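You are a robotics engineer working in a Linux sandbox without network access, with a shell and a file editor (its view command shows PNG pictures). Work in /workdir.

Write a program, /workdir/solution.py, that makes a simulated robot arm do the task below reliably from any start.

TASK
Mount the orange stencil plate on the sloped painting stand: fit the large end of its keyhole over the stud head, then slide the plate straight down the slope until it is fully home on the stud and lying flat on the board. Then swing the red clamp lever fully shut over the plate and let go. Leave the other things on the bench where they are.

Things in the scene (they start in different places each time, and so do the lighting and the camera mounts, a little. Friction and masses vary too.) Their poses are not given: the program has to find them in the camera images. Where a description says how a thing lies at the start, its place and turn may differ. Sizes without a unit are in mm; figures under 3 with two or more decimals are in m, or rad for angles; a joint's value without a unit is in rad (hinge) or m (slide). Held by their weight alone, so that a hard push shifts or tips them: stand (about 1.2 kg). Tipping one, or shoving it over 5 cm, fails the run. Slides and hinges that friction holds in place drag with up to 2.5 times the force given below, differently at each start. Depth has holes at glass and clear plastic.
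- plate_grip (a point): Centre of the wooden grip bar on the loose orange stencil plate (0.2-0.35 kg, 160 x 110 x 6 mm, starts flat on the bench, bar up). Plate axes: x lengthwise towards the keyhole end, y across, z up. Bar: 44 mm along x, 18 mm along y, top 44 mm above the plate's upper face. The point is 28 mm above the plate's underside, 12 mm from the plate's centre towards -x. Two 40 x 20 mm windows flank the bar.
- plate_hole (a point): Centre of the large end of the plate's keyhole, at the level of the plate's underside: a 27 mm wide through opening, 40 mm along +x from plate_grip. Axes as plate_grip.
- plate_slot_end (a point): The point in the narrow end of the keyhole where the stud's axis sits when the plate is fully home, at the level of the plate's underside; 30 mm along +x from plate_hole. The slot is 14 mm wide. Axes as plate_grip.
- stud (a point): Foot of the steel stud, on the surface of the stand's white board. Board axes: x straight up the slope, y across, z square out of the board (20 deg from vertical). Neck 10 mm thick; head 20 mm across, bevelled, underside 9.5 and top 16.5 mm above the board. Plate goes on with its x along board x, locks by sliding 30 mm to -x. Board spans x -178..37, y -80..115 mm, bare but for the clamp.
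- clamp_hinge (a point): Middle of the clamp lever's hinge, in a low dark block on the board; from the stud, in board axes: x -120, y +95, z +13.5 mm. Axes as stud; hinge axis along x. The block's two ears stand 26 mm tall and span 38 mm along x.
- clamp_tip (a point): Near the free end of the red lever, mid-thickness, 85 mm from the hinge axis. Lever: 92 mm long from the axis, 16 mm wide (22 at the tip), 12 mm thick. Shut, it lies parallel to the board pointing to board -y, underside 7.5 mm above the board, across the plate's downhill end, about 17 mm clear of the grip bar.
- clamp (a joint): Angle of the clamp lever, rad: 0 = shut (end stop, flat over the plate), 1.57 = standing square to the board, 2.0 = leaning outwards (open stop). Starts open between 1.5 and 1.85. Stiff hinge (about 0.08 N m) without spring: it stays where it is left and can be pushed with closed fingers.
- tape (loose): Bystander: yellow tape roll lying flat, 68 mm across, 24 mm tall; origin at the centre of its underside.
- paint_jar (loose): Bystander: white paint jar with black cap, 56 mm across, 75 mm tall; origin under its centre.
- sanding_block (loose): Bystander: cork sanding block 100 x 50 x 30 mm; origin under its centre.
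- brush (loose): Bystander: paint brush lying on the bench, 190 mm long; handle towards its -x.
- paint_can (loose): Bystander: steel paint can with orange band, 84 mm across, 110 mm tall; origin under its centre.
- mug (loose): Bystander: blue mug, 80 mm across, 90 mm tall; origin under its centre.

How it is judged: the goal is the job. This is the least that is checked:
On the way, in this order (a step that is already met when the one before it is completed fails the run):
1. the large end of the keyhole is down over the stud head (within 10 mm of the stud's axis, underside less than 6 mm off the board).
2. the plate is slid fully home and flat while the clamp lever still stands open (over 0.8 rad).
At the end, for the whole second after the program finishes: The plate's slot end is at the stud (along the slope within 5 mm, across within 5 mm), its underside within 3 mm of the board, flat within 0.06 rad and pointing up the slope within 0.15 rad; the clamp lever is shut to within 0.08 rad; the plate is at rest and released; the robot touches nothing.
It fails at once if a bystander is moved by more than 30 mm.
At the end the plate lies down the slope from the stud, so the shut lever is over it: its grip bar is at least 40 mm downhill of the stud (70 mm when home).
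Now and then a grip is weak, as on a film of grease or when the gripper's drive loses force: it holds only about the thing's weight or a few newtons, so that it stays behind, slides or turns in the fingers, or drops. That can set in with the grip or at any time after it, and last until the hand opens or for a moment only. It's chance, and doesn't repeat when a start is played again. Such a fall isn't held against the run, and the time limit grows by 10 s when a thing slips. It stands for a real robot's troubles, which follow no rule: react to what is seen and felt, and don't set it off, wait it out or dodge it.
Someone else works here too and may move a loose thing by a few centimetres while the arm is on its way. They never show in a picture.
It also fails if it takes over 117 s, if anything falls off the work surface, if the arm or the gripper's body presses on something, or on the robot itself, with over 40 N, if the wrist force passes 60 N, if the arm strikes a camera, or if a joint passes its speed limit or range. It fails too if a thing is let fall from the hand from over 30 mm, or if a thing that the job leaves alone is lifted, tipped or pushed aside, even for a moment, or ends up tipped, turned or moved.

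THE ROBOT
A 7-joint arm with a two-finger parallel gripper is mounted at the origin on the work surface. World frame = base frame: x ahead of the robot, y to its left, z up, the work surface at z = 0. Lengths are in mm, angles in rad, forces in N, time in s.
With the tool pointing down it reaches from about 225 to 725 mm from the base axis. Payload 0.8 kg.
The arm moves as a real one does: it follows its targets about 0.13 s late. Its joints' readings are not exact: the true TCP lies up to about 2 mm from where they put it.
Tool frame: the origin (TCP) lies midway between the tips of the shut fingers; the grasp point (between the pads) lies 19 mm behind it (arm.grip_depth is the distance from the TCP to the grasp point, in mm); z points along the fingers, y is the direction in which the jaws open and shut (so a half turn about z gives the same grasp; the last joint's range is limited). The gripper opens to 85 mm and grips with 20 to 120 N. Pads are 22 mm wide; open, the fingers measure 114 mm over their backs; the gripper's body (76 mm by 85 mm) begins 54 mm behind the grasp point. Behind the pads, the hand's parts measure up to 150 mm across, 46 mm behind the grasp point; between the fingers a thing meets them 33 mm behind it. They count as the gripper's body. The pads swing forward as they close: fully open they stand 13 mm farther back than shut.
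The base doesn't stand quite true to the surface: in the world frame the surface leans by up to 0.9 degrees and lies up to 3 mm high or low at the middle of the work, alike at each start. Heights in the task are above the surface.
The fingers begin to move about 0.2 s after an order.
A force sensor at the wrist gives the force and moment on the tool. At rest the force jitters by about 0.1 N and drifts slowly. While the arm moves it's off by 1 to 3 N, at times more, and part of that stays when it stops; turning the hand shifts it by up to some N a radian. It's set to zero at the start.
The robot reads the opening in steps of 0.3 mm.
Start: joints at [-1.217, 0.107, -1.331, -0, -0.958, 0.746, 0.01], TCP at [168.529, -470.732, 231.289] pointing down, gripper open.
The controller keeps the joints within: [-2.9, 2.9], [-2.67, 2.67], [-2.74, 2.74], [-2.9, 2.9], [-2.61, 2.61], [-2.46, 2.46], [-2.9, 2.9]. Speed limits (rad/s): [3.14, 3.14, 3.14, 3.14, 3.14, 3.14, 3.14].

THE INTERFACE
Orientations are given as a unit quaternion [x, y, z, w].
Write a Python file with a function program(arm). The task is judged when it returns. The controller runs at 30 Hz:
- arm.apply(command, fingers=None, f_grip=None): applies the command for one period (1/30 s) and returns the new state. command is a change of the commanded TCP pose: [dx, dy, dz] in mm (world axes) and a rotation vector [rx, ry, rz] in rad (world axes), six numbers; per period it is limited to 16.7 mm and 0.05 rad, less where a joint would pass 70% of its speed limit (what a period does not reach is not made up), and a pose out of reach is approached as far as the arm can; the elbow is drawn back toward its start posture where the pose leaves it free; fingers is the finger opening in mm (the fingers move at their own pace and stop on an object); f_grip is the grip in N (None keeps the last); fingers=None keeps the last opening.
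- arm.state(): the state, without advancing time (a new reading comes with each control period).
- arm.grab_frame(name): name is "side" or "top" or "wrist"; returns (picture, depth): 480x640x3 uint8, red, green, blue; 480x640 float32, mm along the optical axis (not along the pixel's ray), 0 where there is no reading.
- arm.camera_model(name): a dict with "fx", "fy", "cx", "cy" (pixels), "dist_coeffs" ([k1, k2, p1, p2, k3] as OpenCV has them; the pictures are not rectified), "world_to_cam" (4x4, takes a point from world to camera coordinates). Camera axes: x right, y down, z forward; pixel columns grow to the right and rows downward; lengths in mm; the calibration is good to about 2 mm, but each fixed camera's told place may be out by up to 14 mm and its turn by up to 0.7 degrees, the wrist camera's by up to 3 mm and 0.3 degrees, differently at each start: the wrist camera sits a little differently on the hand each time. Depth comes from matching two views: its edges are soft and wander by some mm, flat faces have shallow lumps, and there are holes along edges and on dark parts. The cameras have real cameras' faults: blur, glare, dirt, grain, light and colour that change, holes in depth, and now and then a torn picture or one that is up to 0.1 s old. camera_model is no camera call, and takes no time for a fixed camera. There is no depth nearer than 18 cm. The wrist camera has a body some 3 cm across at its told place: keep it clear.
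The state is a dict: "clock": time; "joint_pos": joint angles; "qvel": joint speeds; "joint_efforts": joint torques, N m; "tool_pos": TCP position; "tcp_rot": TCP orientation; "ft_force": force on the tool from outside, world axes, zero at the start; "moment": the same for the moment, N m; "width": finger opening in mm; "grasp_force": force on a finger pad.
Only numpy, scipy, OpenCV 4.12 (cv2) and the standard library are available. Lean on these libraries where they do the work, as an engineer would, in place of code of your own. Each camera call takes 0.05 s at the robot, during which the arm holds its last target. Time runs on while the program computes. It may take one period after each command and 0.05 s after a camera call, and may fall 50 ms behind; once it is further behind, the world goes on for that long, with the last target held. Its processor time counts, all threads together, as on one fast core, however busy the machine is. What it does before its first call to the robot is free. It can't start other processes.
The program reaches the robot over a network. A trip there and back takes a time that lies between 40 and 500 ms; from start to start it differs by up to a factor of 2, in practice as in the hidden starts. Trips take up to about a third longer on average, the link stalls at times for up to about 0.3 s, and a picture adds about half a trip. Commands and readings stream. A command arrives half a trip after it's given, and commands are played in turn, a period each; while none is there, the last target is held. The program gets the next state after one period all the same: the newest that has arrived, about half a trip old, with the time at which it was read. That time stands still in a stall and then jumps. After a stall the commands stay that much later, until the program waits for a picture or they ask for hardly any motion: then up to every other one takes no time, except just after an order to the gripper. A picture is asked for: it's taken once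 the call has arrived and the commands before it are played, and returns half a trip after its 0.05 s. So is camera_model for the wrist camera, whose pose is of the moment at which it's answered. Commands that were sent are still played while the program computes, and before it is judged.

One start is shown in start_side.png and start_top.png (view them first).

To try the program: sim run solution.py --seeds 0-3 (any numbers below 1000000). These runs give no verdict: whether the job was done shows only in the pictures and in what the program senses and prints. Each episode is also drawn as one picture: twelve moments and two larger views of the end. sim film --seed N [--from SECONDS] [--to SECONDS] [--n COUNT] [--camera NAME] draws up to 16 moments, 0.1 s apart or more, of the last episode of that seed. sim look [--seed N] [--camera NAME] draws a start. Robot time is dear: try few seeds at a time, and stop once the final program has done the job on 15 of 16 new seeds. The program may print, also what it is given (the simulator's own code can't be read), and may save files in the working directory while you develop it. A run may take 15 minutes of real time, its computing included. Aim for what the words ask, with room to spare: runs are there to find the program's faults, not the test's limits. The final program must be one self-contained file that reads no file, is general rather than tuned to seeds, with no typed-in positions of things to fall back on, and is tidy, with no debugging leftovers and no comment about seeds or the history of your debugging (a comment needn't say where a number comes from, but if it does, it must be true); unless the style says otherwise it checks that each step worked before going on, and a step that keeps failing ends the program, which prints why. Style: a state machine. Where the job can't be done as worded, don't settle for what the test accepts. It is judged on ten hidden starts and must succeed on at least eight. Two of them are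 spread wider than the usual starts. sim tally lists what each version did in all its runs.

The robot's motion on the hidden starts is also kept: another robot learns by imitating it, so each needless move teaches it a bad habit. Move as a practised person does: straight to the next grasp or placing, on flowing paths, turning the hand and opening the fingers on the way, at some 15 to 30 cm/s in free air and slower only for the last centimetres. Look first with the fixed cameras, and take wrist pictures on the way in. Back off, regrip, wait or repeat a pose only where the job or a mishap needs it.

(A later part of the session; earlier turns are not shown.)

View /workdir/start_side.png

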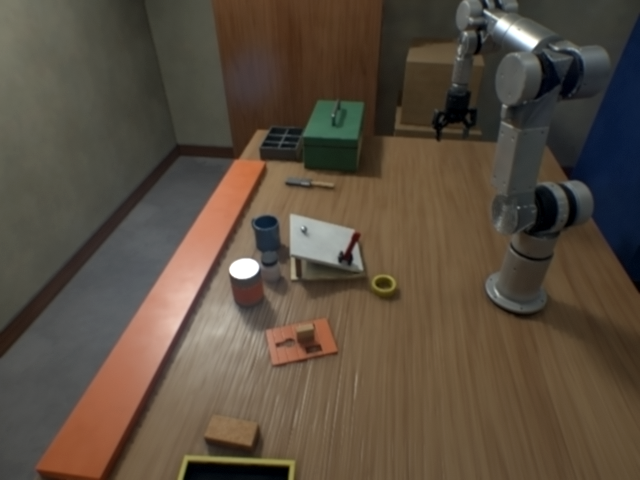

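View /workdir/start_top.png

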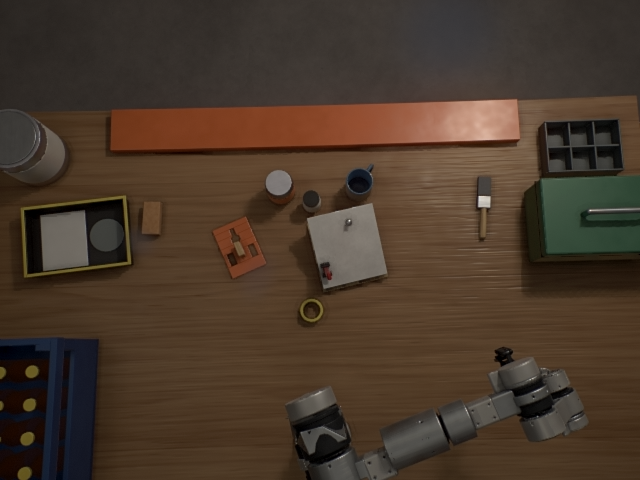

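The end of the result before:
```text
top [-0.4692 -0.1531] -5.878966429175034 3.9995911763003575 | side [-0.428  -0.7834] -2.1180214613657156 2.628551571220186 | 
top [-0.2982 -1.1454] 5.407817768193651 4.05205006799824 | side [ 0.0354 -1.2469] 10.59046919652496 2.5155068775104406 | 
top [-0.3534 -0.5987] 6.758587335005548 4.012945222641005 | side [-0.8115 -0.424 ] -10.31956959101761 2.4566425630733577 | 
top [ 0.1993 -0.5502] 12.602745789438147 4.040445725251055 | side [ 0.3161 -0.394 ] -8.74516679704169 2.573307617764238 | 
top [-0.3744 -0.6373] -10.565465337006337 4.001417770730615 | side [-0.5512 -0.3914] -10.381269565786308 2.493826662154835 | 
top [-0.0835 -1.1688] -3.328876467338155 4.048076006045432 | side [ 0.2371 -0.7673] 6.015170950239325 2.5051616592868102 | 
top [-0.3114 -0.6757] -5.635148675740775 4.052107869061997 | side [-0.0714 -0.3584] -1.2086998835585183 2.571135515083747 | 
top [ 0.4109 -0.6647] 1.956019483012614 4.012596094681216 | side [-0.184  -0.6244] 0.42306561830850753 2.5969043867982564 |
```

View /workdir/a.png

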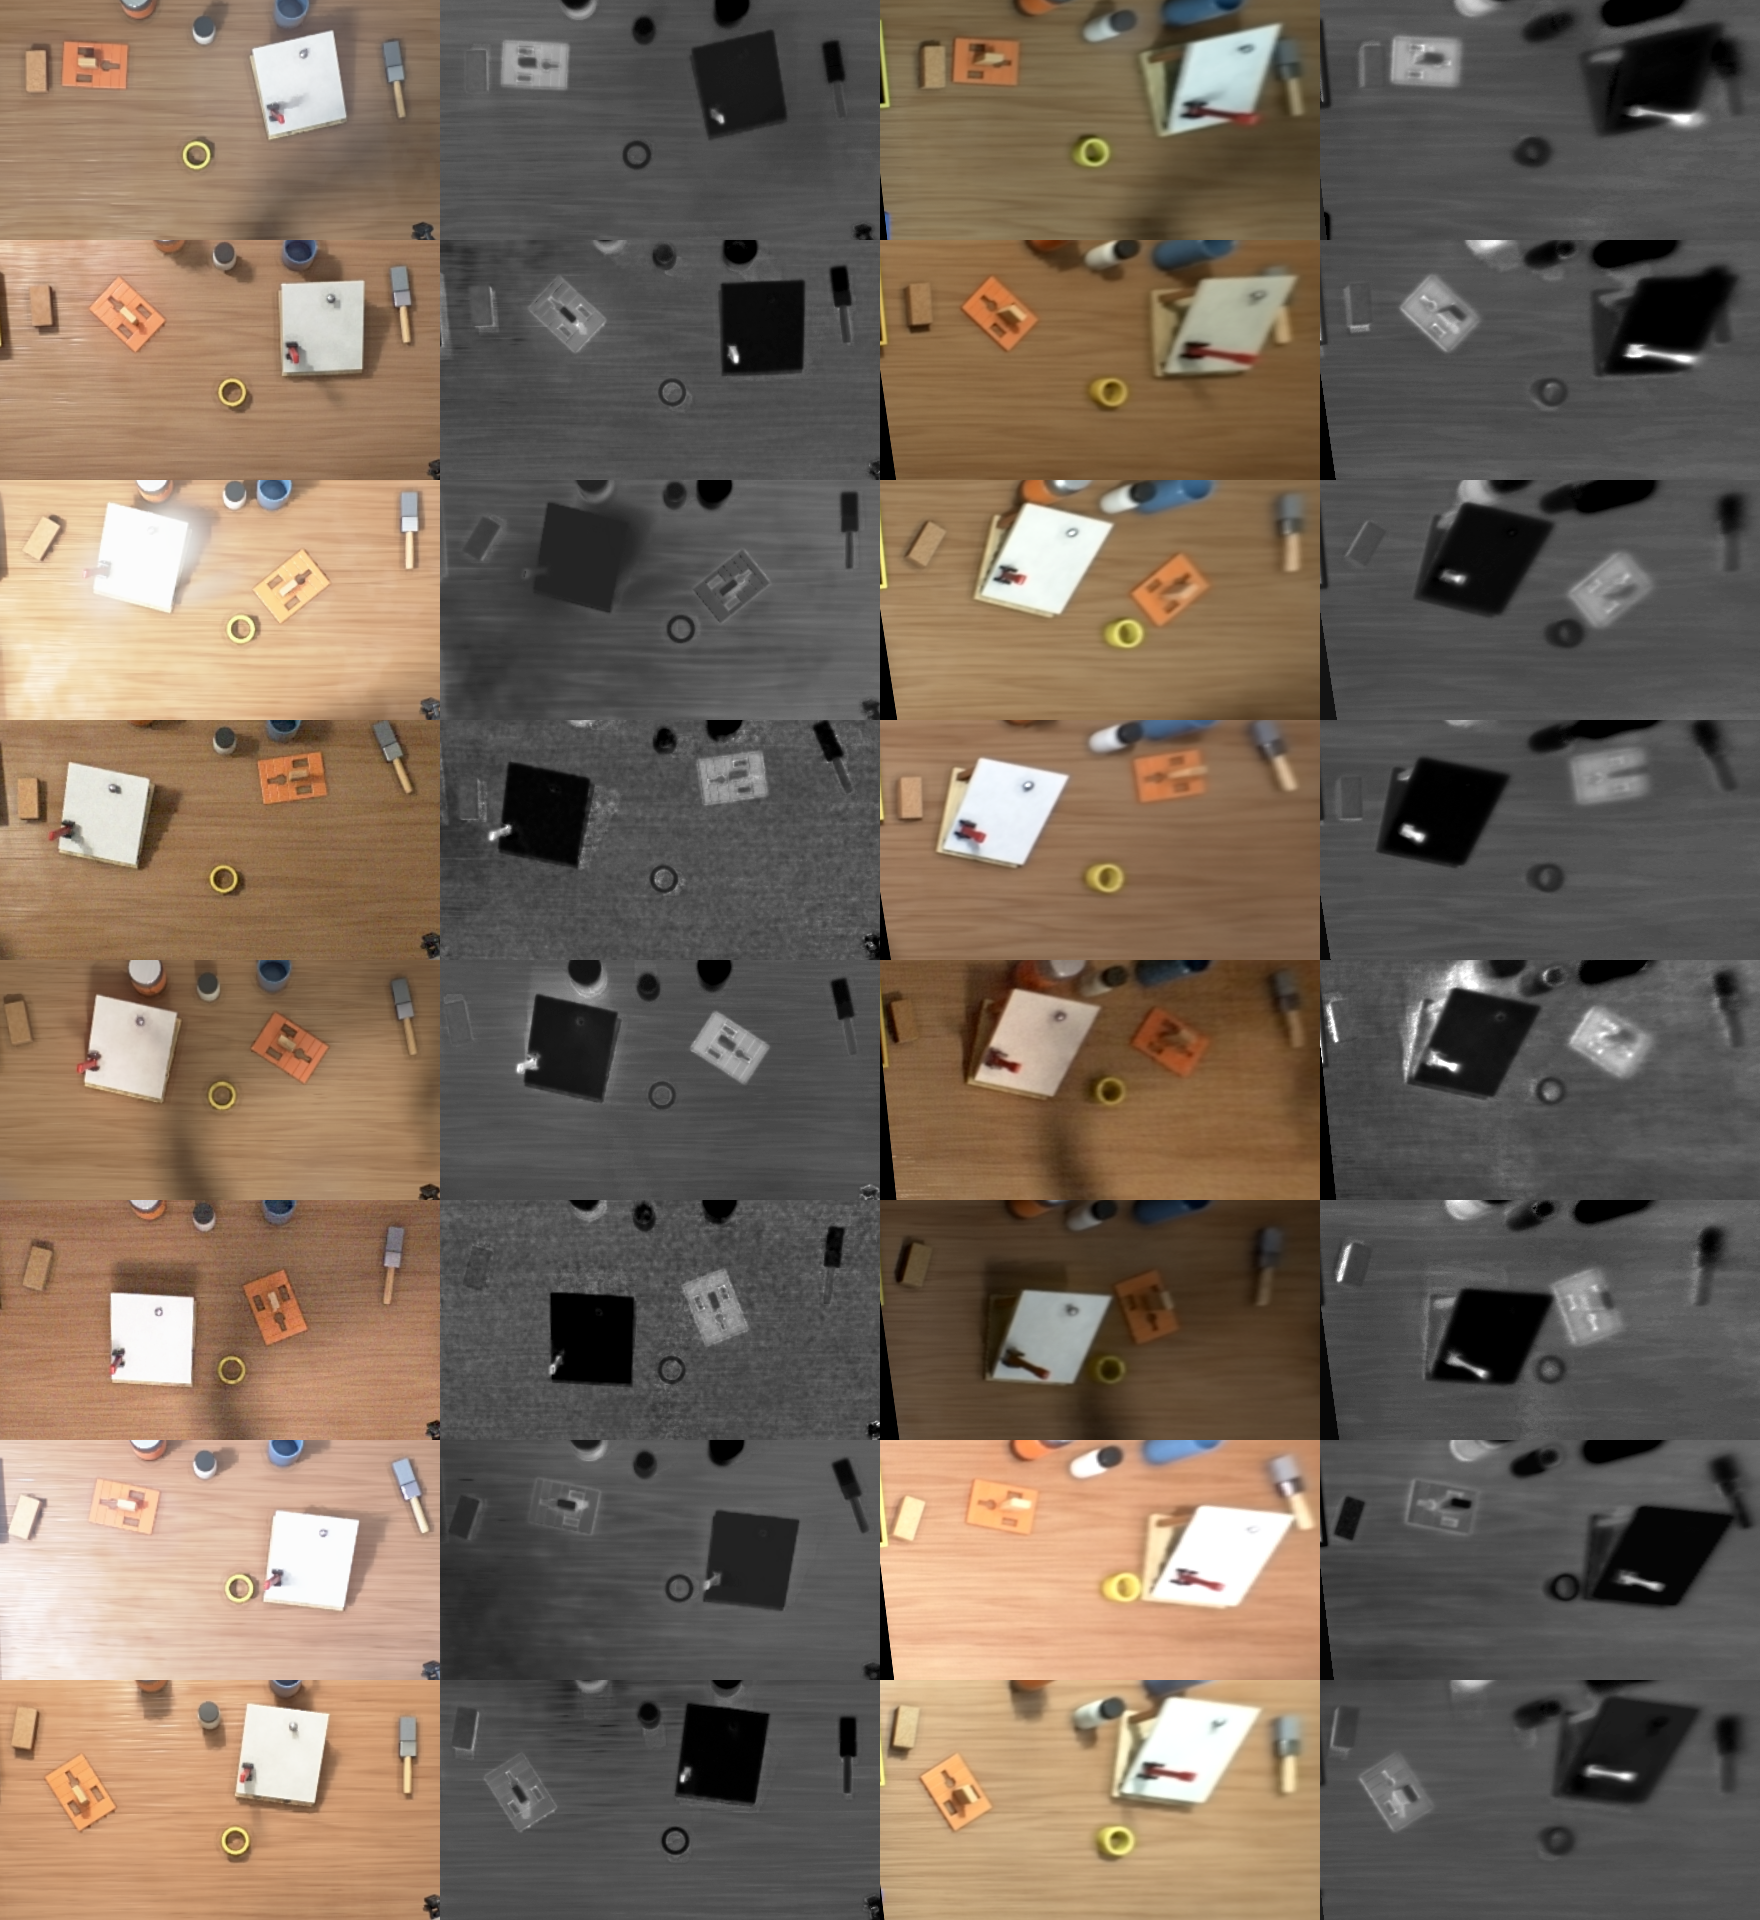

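```bash
cd /workdir; cat > base.py <<'E'
import cv2
import numpy as np
from scipy.spatial.transform import Rotation
cv2.setNumThreads(1)
DT=1/30
SLOPE=np.radians(20)
def rot(v): return Rotation.from_rotvec(v).as_matrix()
def pose(p=(0,0,0),R=np.eye(3)):
    T=np.eye(4);T[:3,:3]=R;T[:3,3]=p;return T
def apply(T,P): return np.asarray(P)@T[:3,:3].T+T[:3,3]
inv=np.linalg.inv
FLIP=pose(R=np.diag([1.,-1,-1]))
class View:
    def __init__(s,fr,m):
        s.rgb,s.depth=fr; s.m=m
        s.K=np.array([[m['fx'],0,m['cx']],[0,m['fy'],m['cy']],[0,0,1]]); s.dist=m['dist_coeffs']; s.T=inv(m['world_to_cam'])
    def project(s,P):
        P=np.asarray(P);C=apply(inv(s.T),P); x=C[...,:2]/C[...,2:]; r=(x**2).sum(-1,keepdims=True)
        return x*(1+s.dist[0]*r+s.dist[1]*r*r)*[s.K[0,0],s.K[1,1]]+s.K[:2,2]
    def cloud(s,st=2):
        v,u=np.mgrid[0:480:st,0:640:st]; d=s.depth[v,u]; k=d>0
        r=cv2.undistortPoints(np.c_[u[k],v[k]].astype('f4')[:,None],s.K,s.dist)[:,0]
        return apply(s.T,np.c_[r*d[k,None],d[k]])
    def ortho(s,T,xs,ys):
        X,Y=np.meshgrid(xs,ys,indexing='ij')
        uv=s.project(apply(T,np.stack([X,Y,0*X],-1))).astype('f4')
        return cv2.remap(s.rgb,uv,None,cv2.INTER_LINEAR)
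def table(P):
    p=P[(P[:,0]>200)&(P[:,0]<720)&(abs(P[:,1])<480)];A=np.c_[p[:,:2],np.ones(len(p))]
    k=abs(p[:,2]-np.median(p[:,2]))<25
    for t in (15,10,8,8):
        c=np.linalg.lstsq(A[k],p[k,2],rcond=None)[0];k=abs(p[:,2]-A@c)<t
    return c
def coarse(v):
    P=v.cloud(1);c=table(P[::5]);h=P[:,2]-P[:,:2]@c[:2]-c[2]
    xs=np.arange(200,780,3.);ys=np.arange(-540,540,3.)
    T=np.eye(4);T[2]=[c[0],c[1],1,c[2]+6]
    I=v.ortho(T,xs,ys).astype('f4');R,G,B=cv2.split(I)
    f=(2*R-G-B)/(R+G+B+30)
    g=np.arange(-36,37)*3.;X,Y=np.meshgrid(g,g,indexing='ij');best=(-1,)
    for a in np.radians(np.arange(0,180,6)):
        x=X*np.cos(a)+Y*np.sin(a);y=-X*np.sin(a)+Y*np.cos(a)
        d=np.maximum(abs(x)-80,abs(y)-55);t=((d<0)&(d>-14))*1.;o=((d>0)&(d<14))*1.
        t=(t/t.sum()-o/o.sum()).astype('f4')
        r=cv2.matchTemplate(f,t,cv2.TM_CCORR);i,j=np.unravel_index(r.argmax(),r.shape)
        if r[i,j]>best[0]:best=(r[i,j],xs[i+36],ys[j+36],a)
    _,x,y,a=best;e=np.array([np.cos(a),np.sin(a)]);q=P[:,:2]-[x,y];u=q@e;w=q@[-e[1],e[0]]
    k=(abs(u)<55)&(abs(w)<25)&(h>20);m=u[k].mean()
    if m>0:a+=np.pi;e=-e
    plate=pose([x-12*e[0],y-12*e[1],0],rot([0,0,a]))
    k=(h>30)&(h<135)&(P[:,0]>250)&(P[:,0]<760)&(abs(P[:,1])<450)
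    M=np.zeros((150,250),'u1');ij=((P[:,:2]-[200,-500])/4).astype(int);M[ij[k,0],ij[k,1]]=1
    M=cv2.morphologyEx(cv2.morphologyEx(M,cv2.MORPH_CLOSE,np.ones((3,3))),cv2.MORPH_OPEN,cv2.getStructuringElement(cv2.MORPH_ELLIPSE,(27,27)))
    cen=np.argwhere(M).mean(0)*4+[202,-498]
    k&=np.linalg.norm(P[:,:2]-cen,axis=1)<75
    b=np.linalg.lstsq(np.c_[P[k,:2]-cen,np.ones(k.sum())],h[k],rcond=None)[0]
    yaw=np.arctan2(b[1],b[0])
    stand=pose([*cen,b[2]],rot([0,0,yaw])@rot([0,-SLOPE,0]))@pose([70.5,-17.5,0])
    print('plate',best[0],plate[:2,3],np.degrees(a),m,'stand',stand[:3,3],np.degrees(yaw),np.degrees(np.arctan(np.hypot(*b[:2]))))
    return plate,stand
E
cat > t.py <<'E'
from base import *
import pickle,glob
np.set_printoptions(suppress=True,precision=1)
for f in sorted(glob.glob('data/p_*')):
    d=pickle.load(open(f,'rb'));coarse(View(*d['top']))
E
python3 t.py
cat base.py > probe2.py; cat >> probe2.py <<'E'
import pickle,time
def program(arm):
    out=dict(log=[],frames=[]);v=View(arm.grab_frame('top'),arm.camera_model('top'));out['top']=v.rgb,v.depth,v.m
    plate,stand=coarse(v);out['plate']=plate;out['stand']=stand
    def tcp(s):return pose(s['tool_pos'],Rotation.from_quat(s['tcp_rot']).as_matrix())
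    cmd=[tcp(arm.state())]
    def step(T,**k):
        c=cmd[0];s=arm.apply(np.r_[T[:3,3]-c[:3,3],Rotation.from_matrix(T[:3,:3]@c[:3,:3].T).as_rotvec()],**k);cmd[0]=T;out['log'].append((T,s))
    def split(T):
        return Rotation.from_matrix((T@FLIP)[:3,:3]).as_euler('ZYX')
    def move(T,dur,**k):
        A=cmd[0];a=split(A);b=split(T);az=np.arctan2(T[1,3],T[0,3]);az0=np.arctan2(A[1,3],A[0,3])
        b[0]=az+np.clip((b[0]-az+np.pi)%(2*np.pi)-np.pi,-2.8,2.8);a[0]=az0+(a[0]-az0+np.pi)%(2*np.pi)-np.pi
        n=int(max(dur,abs(b[0]-a[0])*1.5/1.35)*30)
        for i in range(1,n+1):
            u=i/n;u=u*u*(3-2*u)
            step(pose(A[:3,3]+u*(T[:3,3]-A[:3,3]),Rotation.from_euler('ZYX',a+u*(b-a)).as_matrix())@FLIP,**k)
    def snap():
        for i in range(6):step(cmd[0])
        fr=arm.grab_frame('wrist');m=arm.camera_model('wrist');s=arm.state();out['frames'].append((fr,m,s));print(s['clock'],cmd[0][:3,3]-s['tool_pos'],s['joint_pos'].round(2),s['ft_force'])
    move(plate@pose([0,0,200])@FLIP,3.5,fingers=50);snap()
    move(plate@pose([0,0,110])@FLIP,1);snap()
    move(plate@pose([0,0,220])@FLIP,1)
    move(stand@pose([-40,0,170])@FLIP,2.5,fingers=18);snap()
    move(stand@pose([-40,0,110])@FLIP,1);snap()
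    pickle.dump(out,open("data/q_%d.pkl"%time.time_ns(),"wb"))
E
sim run probe2.py --seeds 0-3
```

```text
plate 0.14634672 [621.3 326.9] 264.0 11.529594005300055 stand [ 679.5 -164.7  109.9] -1.9564118477691754 14.994939915707842
plate 0.074431255 [582.  222.1] 48.00000000000001 -5.12577711985474 stand [ 627.9 -260.8   92.4] 8.901274766824967 19.456114677727268
plate 0.047978736 [ 635.1 -403.3] 6.000000000000001 nan stand [650.1 165.4  96. ] -11.674578115802714 20.805936082485548
plate 0.15282425 [ 636.3 -194.9] 96.00000000000001 -11.916271149123673 stand [605.1 255.   94.9] -10.988348079002426 18.997189078144288
plate 0.16328982 [ 569.  -163.6] 239.99999999999997 13.955739436082975 stand [624.8 185.9  96.2] -14.006533773328194 22.071365243039796
plate 0.13365442 [ 526.  -133.1] 204.0 8.72119453916682 stand [500.3 144.1  94. ] -4.159760069337877 20.194104238122197
plate 0.06937733 [ 659. -231.] 0.0 -15.529602608299683 stand [ 518.5 -199.6   83.7] 5.440653544353451 18.594924510910857
plate 0.072488695 [ 601.7 -314.5] 168.0 nan stand [ 651.5 -178.5   92.5] -8.98028617987141 20.121871087638645
seed 0: ran (15.62 s, 0.1 s of it while the program computed)
  peaks (forces smoothed over 0.04 s; joint_speed as a share of its limit): {'wrist_N': 0.84, 'joint_speed': 0.33}
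  printed:
    /workdir/probe2.py:48: RuntimeWarning: Mean of empty slice.
      k=(abs(u)<55)&(abs(w)<25)&(h>20);m=u[k].mean()
    numpy/_core/_methods.py:144: RuntimeWarning: invalid value encountered in scalar divide
      ret = ret.dtype.type(ret / rcount)
    plate 0.047978736 [ 635.06573726 -403.25434156] 6.000000000000001 nan stand [650.09270525 165.35256598  95.9512242 ] -11.674578115802714 20.805936082485548
    5.175 [-1.53499368  5.00156881 -5.89420265] [-0.57  1.04 -0.25  0.01 -0.42  1.41 -0.67] [-2.41367574 -1.42636956 -0.27702825]
    7.325 [-1.21367085  4.91260895 -5.3375754 ] [-0.57  1.   -0.49  0.01 -0.45  1.18 -0.67] [-2.02748632 -0.93945219 -0.02689331]
    11.9833 [-1.40210395  5.16733525 -5.75307799] [ 0.47  0.04 -1.45 -0.23 -0.78  0.59  0.69] [-1.49985923 -0.58654338 -0.5716216 ]
    14.1333 [-1.19743722  5.2679501  -5.34310227] [ 0.45  0.11 -1.5  -0.23 -0.75  0.5   0.69] [-1.75277713 -0.47268553 -0.57540889]
seed 1: ran (14.61 s, 0.11 s of it while the program computed)
  peaks (forces smoothed over 0.04 s; joint_speed as a share of its limit): {'wrist_N': 0.98, 'joint_speed': 0.47}
  printed:
    plate 0.14634672 [621.25434156 326.93426274] 264.0 11.529594005300055 stand [ 679.45491652 -164.72100672  109.90203843] -1.9564118477691754 14.994939915707842
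    4.8667 [-1.10961015  4.97796817 -5.22339433] [ 0.49  0.79 -0.57 -0.01 -0.64  1.14  2.16] [-0.28569618 -0.08761906  0.04290553]
    6.8 [-1.88985723  5.00243077 -6.11303056] [ 0.49  0.8  -0.75 -0.01 -0.62  0.97  2.17] [-0.42476688 -0.01804221 -0.12856698]
    11.2333 [-1.5067391   4.86382624 -5.82782586] [-0.34  0.07 -1.38  0.11 -0.79  0.56 -0.31] [0.17464217 1.58890416 0.51348444]
    13.175 [-1.64559582  5.18648764 -5.97306932] [-0.33  0.14 -1.43  0.11 -0.75  0.48 -0.31] [0.08598264 1.73261756 0.66944248]
seed 2: ran (16.49 s, 0.12 s of it while the program computed)
  peaks (forces smoothed over 0.04 s; joint_speed as a share of its limit): {'wrist_N': 1.07, 'joint_speed': 0.58}; upsets: ['plate was moved 19 mm at 6.3 s']
  printed:
    plate 0.15282425 [ 636.25434156 -194.93426274] 96.00000000000001 -11.916271149123673 stand [605.13209173 254.96009859  94.93112807] -10.988348079002426 18.997189078144288
    5.45 [-1.25625835  5.35887203 -5.54172435] [-0.3   0.66 -0.75  0.01 -0.72  1.02 -1.98] [-0.80527984  0.33746125  0.0687535 ]
    7.7917 [-1.78339172  5.18567842 -6.02235321] [-0.3   0.68 -0.91  0.01 -0.69  0.87 -1.98] [-0.9757181   0.57024805  0.02557824]
    12.6333 [-1.30839903  5.44904849 -5.71637983] [ 0.68  0.07 -1.41 -0.28 -0.85  0.58  0.88] [0.0166353  0.21703929 0.17443133]
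    14.975 [-1.57740485  4.91324577 -5.90416702] [ 0.65  0.13 -1.47 -0.28 -0.8   0.5   0.88] [-0.13545766  0.30916272  0.15215782]
seed 3: ran (15.57 s, 0.12 s of it while the program computed)
  peaks (forces smoothed over 0.04 s; joint_speed as a share of its limit): {'wrist_N': 1.09, 'joint_speed': 0.28}; upsets: ['plate was moved 25 mm at 3.5 s']
  printed:
    plate 0.074431255 [581.97043272 222.08226209] 48.00000000000001 -5.12577711985474 stand [ 627.93684133 -260.78616068   92.35920341] 8.901274766824967 19.456114677727268
    5.1667 [-1.37277531  5.16676562 -5.76267997] [ 0.36  0.48 -0.98  0.01 -0.8   0.88 -0.48] [-0.75066757 -0.21785572 -0.33001521]
    7.3083 [-1.54209934  4.9592923  -5.9630239 ] [ 0.36  0.51 -1.13  0.01 -0.75  0.74 -0.48] [-0.75929235 -0.52149245 -0.30442515]
    11.95 [-1.40847308  5.06764959 -5.75997153] [-0.64  0.13 -1.34  0.26 -0.82  0.59 -0.81] [-0.51827314  0.07880471 -0.56477006]
    14.0917 [-1.4866567   5.24713957 -5.97898385] [-0.62  0.2  -1.4   0.26 -0.77  0.52 -0.81] [-0.79085105  0.14472147 -0.30030404]
seed 0 drawn, picture: /workdir/pics/film_12_0.png
seed 1 drawn, picture: /workdir/pics/film_12_1.png
seed 2 drawn, picture: /workdir/pics/film_12_2.png
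seed 3 drawn, picture: /workdir/pics/film_12_3.png
4 run
/workdir/base.py:48: RuntimeWarning: Mean of empty slice.
  k=(abs(u)<55)&(abs(w)<25)&(h>20);m=u[k].mean()
numpy/_core/_methods.py:144: RuntimeWarning: invalid value encountered in scalar divide
  ret = ret.dtype.type(ret / rcount)
```

```bash
cd /workdir; cat > t.py <<'E'
from base import *
import pickle,glob
np.set_printoptions(suppress=True,precision=2,linewidth=200)
rows=[]
for f in sorted(glob.glob('data/q_*')):
    d=pickle.load(open(f,'rb'))
    rows.append(np.hstack([cv2.resize(x[0][0],None,fx=.75,fy=.75,interpolation=cv2.INTER_AREA) for x in d['frames']]))
cv2.imwrite('a.png',np.vstack(rows)[...,::-1])
for i,(T,s) in enumerate(d['log'][:150]):
    if i<20 or i%5==0:print(i,round(s['clock'],3),T[:3,3],s['tool_pos'],s['ft_force'],s['width'],s['joint_pos'][2])
for fr,m,s in d['frames']:print(Rotation.from_matrix(Rotation.from_quat(s['tcp_rot']).as_matrix()@np.diag([1,-1,-1])).as_euler('ZYX',degrees=True))
for f in sorted(glob.glob('data/p_*')):
    d=pickle.load(open(f,'rb'))
E
python3 t.py
```

View /workdir/a.png

```text
0 0.542 [ 167.24 -465.6   225.51] [ 167.12 -465.6   225.52] [-0.04 -0.05 -0.06] 85.526 -1.3425175920865884
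1 0.583 [ 167.62 -465.55  225.49] [ 167.11 -465.6   225.49] [-0.15 -0.02 -0.14] 85.526 -1.3425339909755807
2 0.608 [ 168.24 -465.47  225.45] [ 167.09 -465.61  225.5 ] [-0.04 -0.04  0.07] 85.526 -1.3425328344884384
3 0.65 [ 169.1  -465.35  225.41] [ 167.1 -465.6  225.5] [-0.05 -0.03  0.01] 85.526 -1.3425389027787022
4 0.683 [ 170.2  -465.21  225.35] [ 167.12 -465.6   225.5 ] [-0.11 -0.11  0.03] 85.526 -1.3425261690709944
5 0.717 [ 171.52 -465.03  225.28] [ 167.12 -465.61  225.51] [-0.01 -0.06  0.01] 85.526 -1.3425189834638065
6 0.75 [ 173.08 -464.82  225.19] [ 167.11 -465.61  225.5 ] [-0.04 -0.11  0.14] 85.526 -1.3425301902968534
7 0.775 [ 174.85 -464.59  225.09] [ 167.1  -465.62  225.5 ] [-0.12 -0.09 -0.01] 85.526 -1.342521575173363
8 0.808 [ 176.84 -464.32  224.99] [ 167.09 -465.6   225.5 ] [-0.02 -0.15 -0.01] 85.526 -1.3425587878351106
9 0.85 [ 179.04 -464.03  224.87] [ 167.12 -465.6   225.5 ] [ 0.   -0.14  0.04] 85.526 -1.342528658897165
10 0.883 [ 181.44 -463.71  224.73] [ 167.12 -465.6   225.5 ] [-0.04 -0.07  0.01] 85.526 -1.3425227747712896
11 0.917 [ 184.05 -463.36  224.59] [ 167.12 -465.61  225.51] [ 0.03 -0.03 -0.05] 85.526 -1.3425232229044286
12 0.942 [ 186.86 -462.99  224.44] [ 167.1  -465.64  225.52] [-0.07 -0.25 -0.02] 85.526 -1.3424941935499282
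13 0.975 [ 189.85 -462.59  224.28] [ 167.11 -465.62  225.51] [-0.   -0.06 -0.07] 85.526 -1.3425034370672326
14 1.017 [ 193.04 -462.16  224.1 ] [ 167.11 -465.59  225.49] [-0.03 -0.15 -0.12] 85.526 -1.3425374362982114
15 1.042 [ 196.4  -461.71  223.92] [ 167.18 -465.58  225.52] [-0.22  0.01  0.02] 85.526 -1.3424184367877416
16 1.083 [ 199.94 -461.24  223.73] [ 167.77 -465.58  225.82] [-0.49  0.66 -0.27] 84.952 -1.3414408239820788
17 1.117 [ 203.65 -460.75  223.52] [ 168.79 -465.98  226.53] [-0.75  0.56 -0.52] 80.934 -1.3399831943096714
18 1.142 [ 207.54 -460.23  223.31] [ 169.78 -466.44  227.31] [-0.13  0.67 -0.17] 77.777 -1.3384475964108498
19 1.183 [ 211.58 -459.69  223.09] [ 171.78 -467.41  228.7 ] [ 0.03 -0.34  0.24] 72.03699999999999 -1.3354386825767142
20 1.217 [ 215.78 -459.13  222.86] [ 173.57 -468.    229.59] [ 0.5   0.15 -0.28] 67.445 -1.3330524961046046
25 1.375 [ 238.98 -456.04  221.6 ] [ 183.98 -467.51  229.73] [-0.47  1.18 -1.  ] 49.937999999999995 -1.32464338738107
30 1.542 [ 265.4  -452.52  220.16] [ 199.55 -466.17  229.26] [-0.84  1.03 -0.01] 49.937999999999995 -1.3132687603407829
35 1.708 [ 294.42 -448.65  218.57] [ 219.32 -463.77  228.22] [ 0.18  0.51 -0.27] 49.937999999999995 -1.2980981692949587
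40 1.883 [ 325.44 -444.52  216.88] [ 244.02 -460.61  226.92] [-0.07 -0.16 -0.45] 49.937999999999995 -1.2761167205161759
45 2.042 [ 357.86 -440.2   215.12] [ 269.35 -457.3   225.51] [ 0.51  0.42 -0.31] 49.937999999999995 -1.2497896882687514
50 2.208 [ 391.06 -435.77  213.3 ] [ 298.45 -453.47  223.88] [-2.69 -0.29  0.11] 49.937999999999995 -1.2145472124143155
55 2.375 [ 424.45 -431.32  211.48] [ 329.43 -449.34  221.95] [-2.13 -0.44 -0.  ] 49.937999999999995 -1.1711009403757933
60 2.55 [ 457.42 -426.93  209.69] [ 363.39 -444.79  219.74] [-1.51  0.01  0.03] 49.937999999999995 -1.1161417773729667
65 2.717 [ 489.35 -422.67  207.95] [ 396.41 -440.39  217.49] [-0.66  1.75 -1.62] 49.937999999999995 -1.0548491044342687
70 2.875 [ 519.64 -418.64  206.29] [ 427.87 -436.23  215.28] [-1.11 -1.1   0.01] 49.937999999999995 -0.9887366898459014
75 3.05 [ 547.7  -414.9   204.76] [ 462.13 -431.72  212.8 ] [-2.08 -1.56  1.51] 49.937999999999995 -0.9073350345551016
80 3.217 [ 572.9  -411.54  203.39] [ 493.81 -427.41  210.49] [-2.37 -1.93  0.7 ] 49.937999999999995 -0.822560775311685
85 3.383 [ 594.64 -408.64  202.2 ] [ 523.79 -423.28  208.2 ] [-2.23 -0.91 -0.84] 49.937999999999995 -0.7320819468702178
90 3.542 [ 612.33 -406.28  201.24] [ 550.15 -419.64  206.14] [-1.19 -1.07 -1.94] 49.937999999999995 -0.6423918585958645
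95 3.708 [ 625.34 -404.55  200.53] [ 575.06 -416.2   204.15] [-2.16 -1.89  0.12] 49.937999999999995 -0.5464729683572176
100 3.883 [ 633.08 -403.52  200.11] [ 597.44 -413.08  202.24] [-1.28 -0.98 -0.25] 49.937999999999995 -0.448192185046988
105 4.042 [ 635.07 -403.25  200.  ] [ 613.78 -410.79  200.8 ] [-2.17 -1.1   0.67] 49.937999999999995 -0.36674362385854353
110 4.208 [ 635.07 -403.25  200.  ] [ 626.39 -408.99  199.56] [-1.37 -1.27  0.38] 49.937999999999995 -0.2971167834816502
115 5.342 [ 635.07 -403.25  193.33] [ 636.49 -408.32  205.78] [-2.32 -1.19 -0.08] 49.937999999999995 -0.25498028321963806
120 5.508 [ 635.07 -403.25  176.67] [ 636.59 -408.19  205.79] [-2.33 -1.18  0.01] 49.937999999999995 -0.2550014338206589
125 5.675 [ 635.07 -403.25  155.  ] [ 636.38 -408.14  205.37] [-1.93 -1.12  0.53] 49.937999999999995 -0.2586924902934361
130 5.842 [ 635.07 -403.25  133.33] [ 637.39 -408.84  197.79] [-1.59 -1.84  0.02] 49.937999999999995 -0.2921136386252427
135 6.008 [ 635.07 -403.25  116.67] [ 636.97 -408.42  179.64] [-1.95 -0.38  0.92] 49.937999999999995 -0.349352805739639
140 6.167 [ 635.07 -403.25  110.  ] [ 636.88 -408.35  159.06] [-2.94 -1.63  0.75] 49.937999999999995 -0.40544451493286005
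145 6.333 [ 635.07 -403.25  110.  ] [ 636.52 -408.13  137.28] [-3.32 -1.81  0.83] 49.937999999999995 -0.45432775928028435
[ 6.01 -0.85 -0.07]
[ 6.   -0.81 -0.02]
[-11.68 -20.83  -0.06]
[-11.66 -20.82  -0.09]
```

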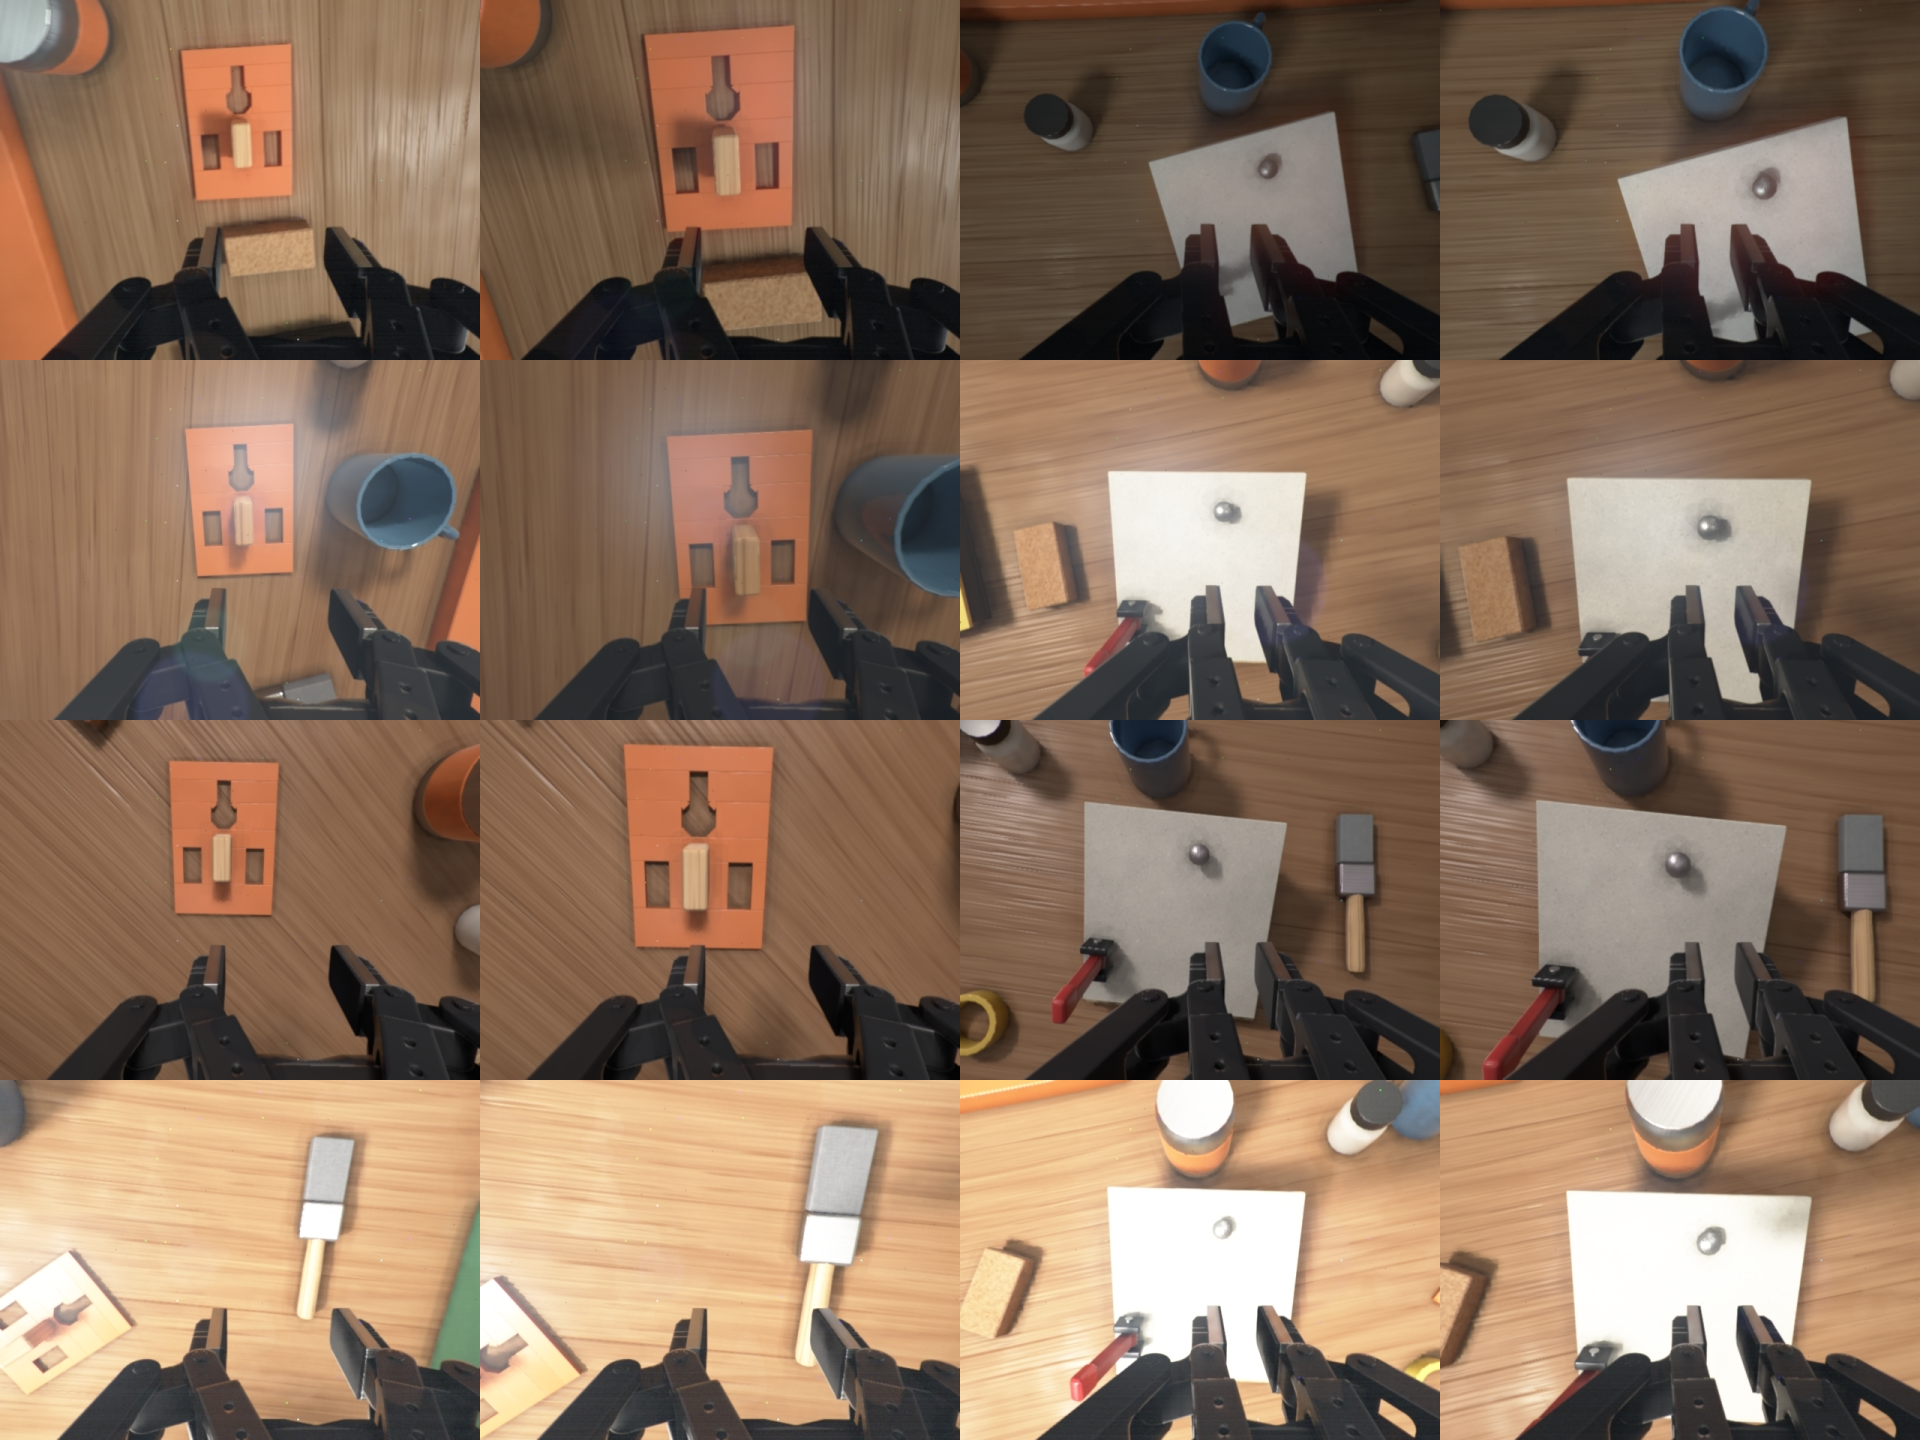

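```bash
cd /workdir; cat > t.py <<'E'
from base import *
import pickle,glob
np.set_printoptions(suppress=True,precision=2,linewidth=200)
F=sorted(glob.glob('data/q_*'))
d=pickle.load(open(F[2],'rb'));fr,m,s=d['frames'][1];v=View(fr,m)
uv=np.array([[625-480,745-720],[773-480,748-720],[762-480,948-720],[637-480,947-720]])/.75
ok,r,t=cv2.solvePnP(np.array([[92,55,6],[92,-55,6],[-68,-55,6],[-68,55,6.]]),uv,v.K,v.dist)
T=v.T@pose(t[:,0],rot(r[:,0]));print(T,table(v.cloud()))
a=v.ortho(T@pose([0,0,6]),np.arange(100,-80,-.2),np.arange(70,-70,-.2))
for x in range(-80,100,10):cv2.line(a,(0,(100-x)*5),(700,(100-x)*5),(255,255,255) if x else (0,0,255),1) if 0 else cv2.putText(a,'-%d'%x,(0,(100-x)*5+4),0,.4,(255,255,255))
cs=[]
for f in F:
    d=pickle.load(open(f,'rb'));cs.append(d['frames'][3][0][0])
b=np.vstack([cv2.resize(c[y-45:y+45,x-60:x+60],(300,225),interpolation=cv2.INTER_CUBIC) for c,(x,y) in zip(cs,[(433,247),(362,223),(317,193),(362,215)])])
dp=pickle.load(open(F[2],'rb'));fr,m,s=dp['frames'][3];v=View(fr,m)
z=cv2.applyColorMap(np.clip((fr[1]-200)*2,0,255).astype('u1'),cv2.COLORMAP_TURBO)
c=np.zeros((900,640,3),'u1');c[:480]=z
cv2.imwrite('a.png',np.hstack([a,b,c[...,::-1]])[...,::-1])
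E
python3 t.py
```

View /workdir/a.png

```text
[[  0.68  -0.73   0.02 572.92]
 [  0.73   0.68   0.01 257.15]
 [ -0.02   0.01   1.    -2.01]
 [  0.     0.     0.     1.  ]] [-0.   -0.01  6.21]
```

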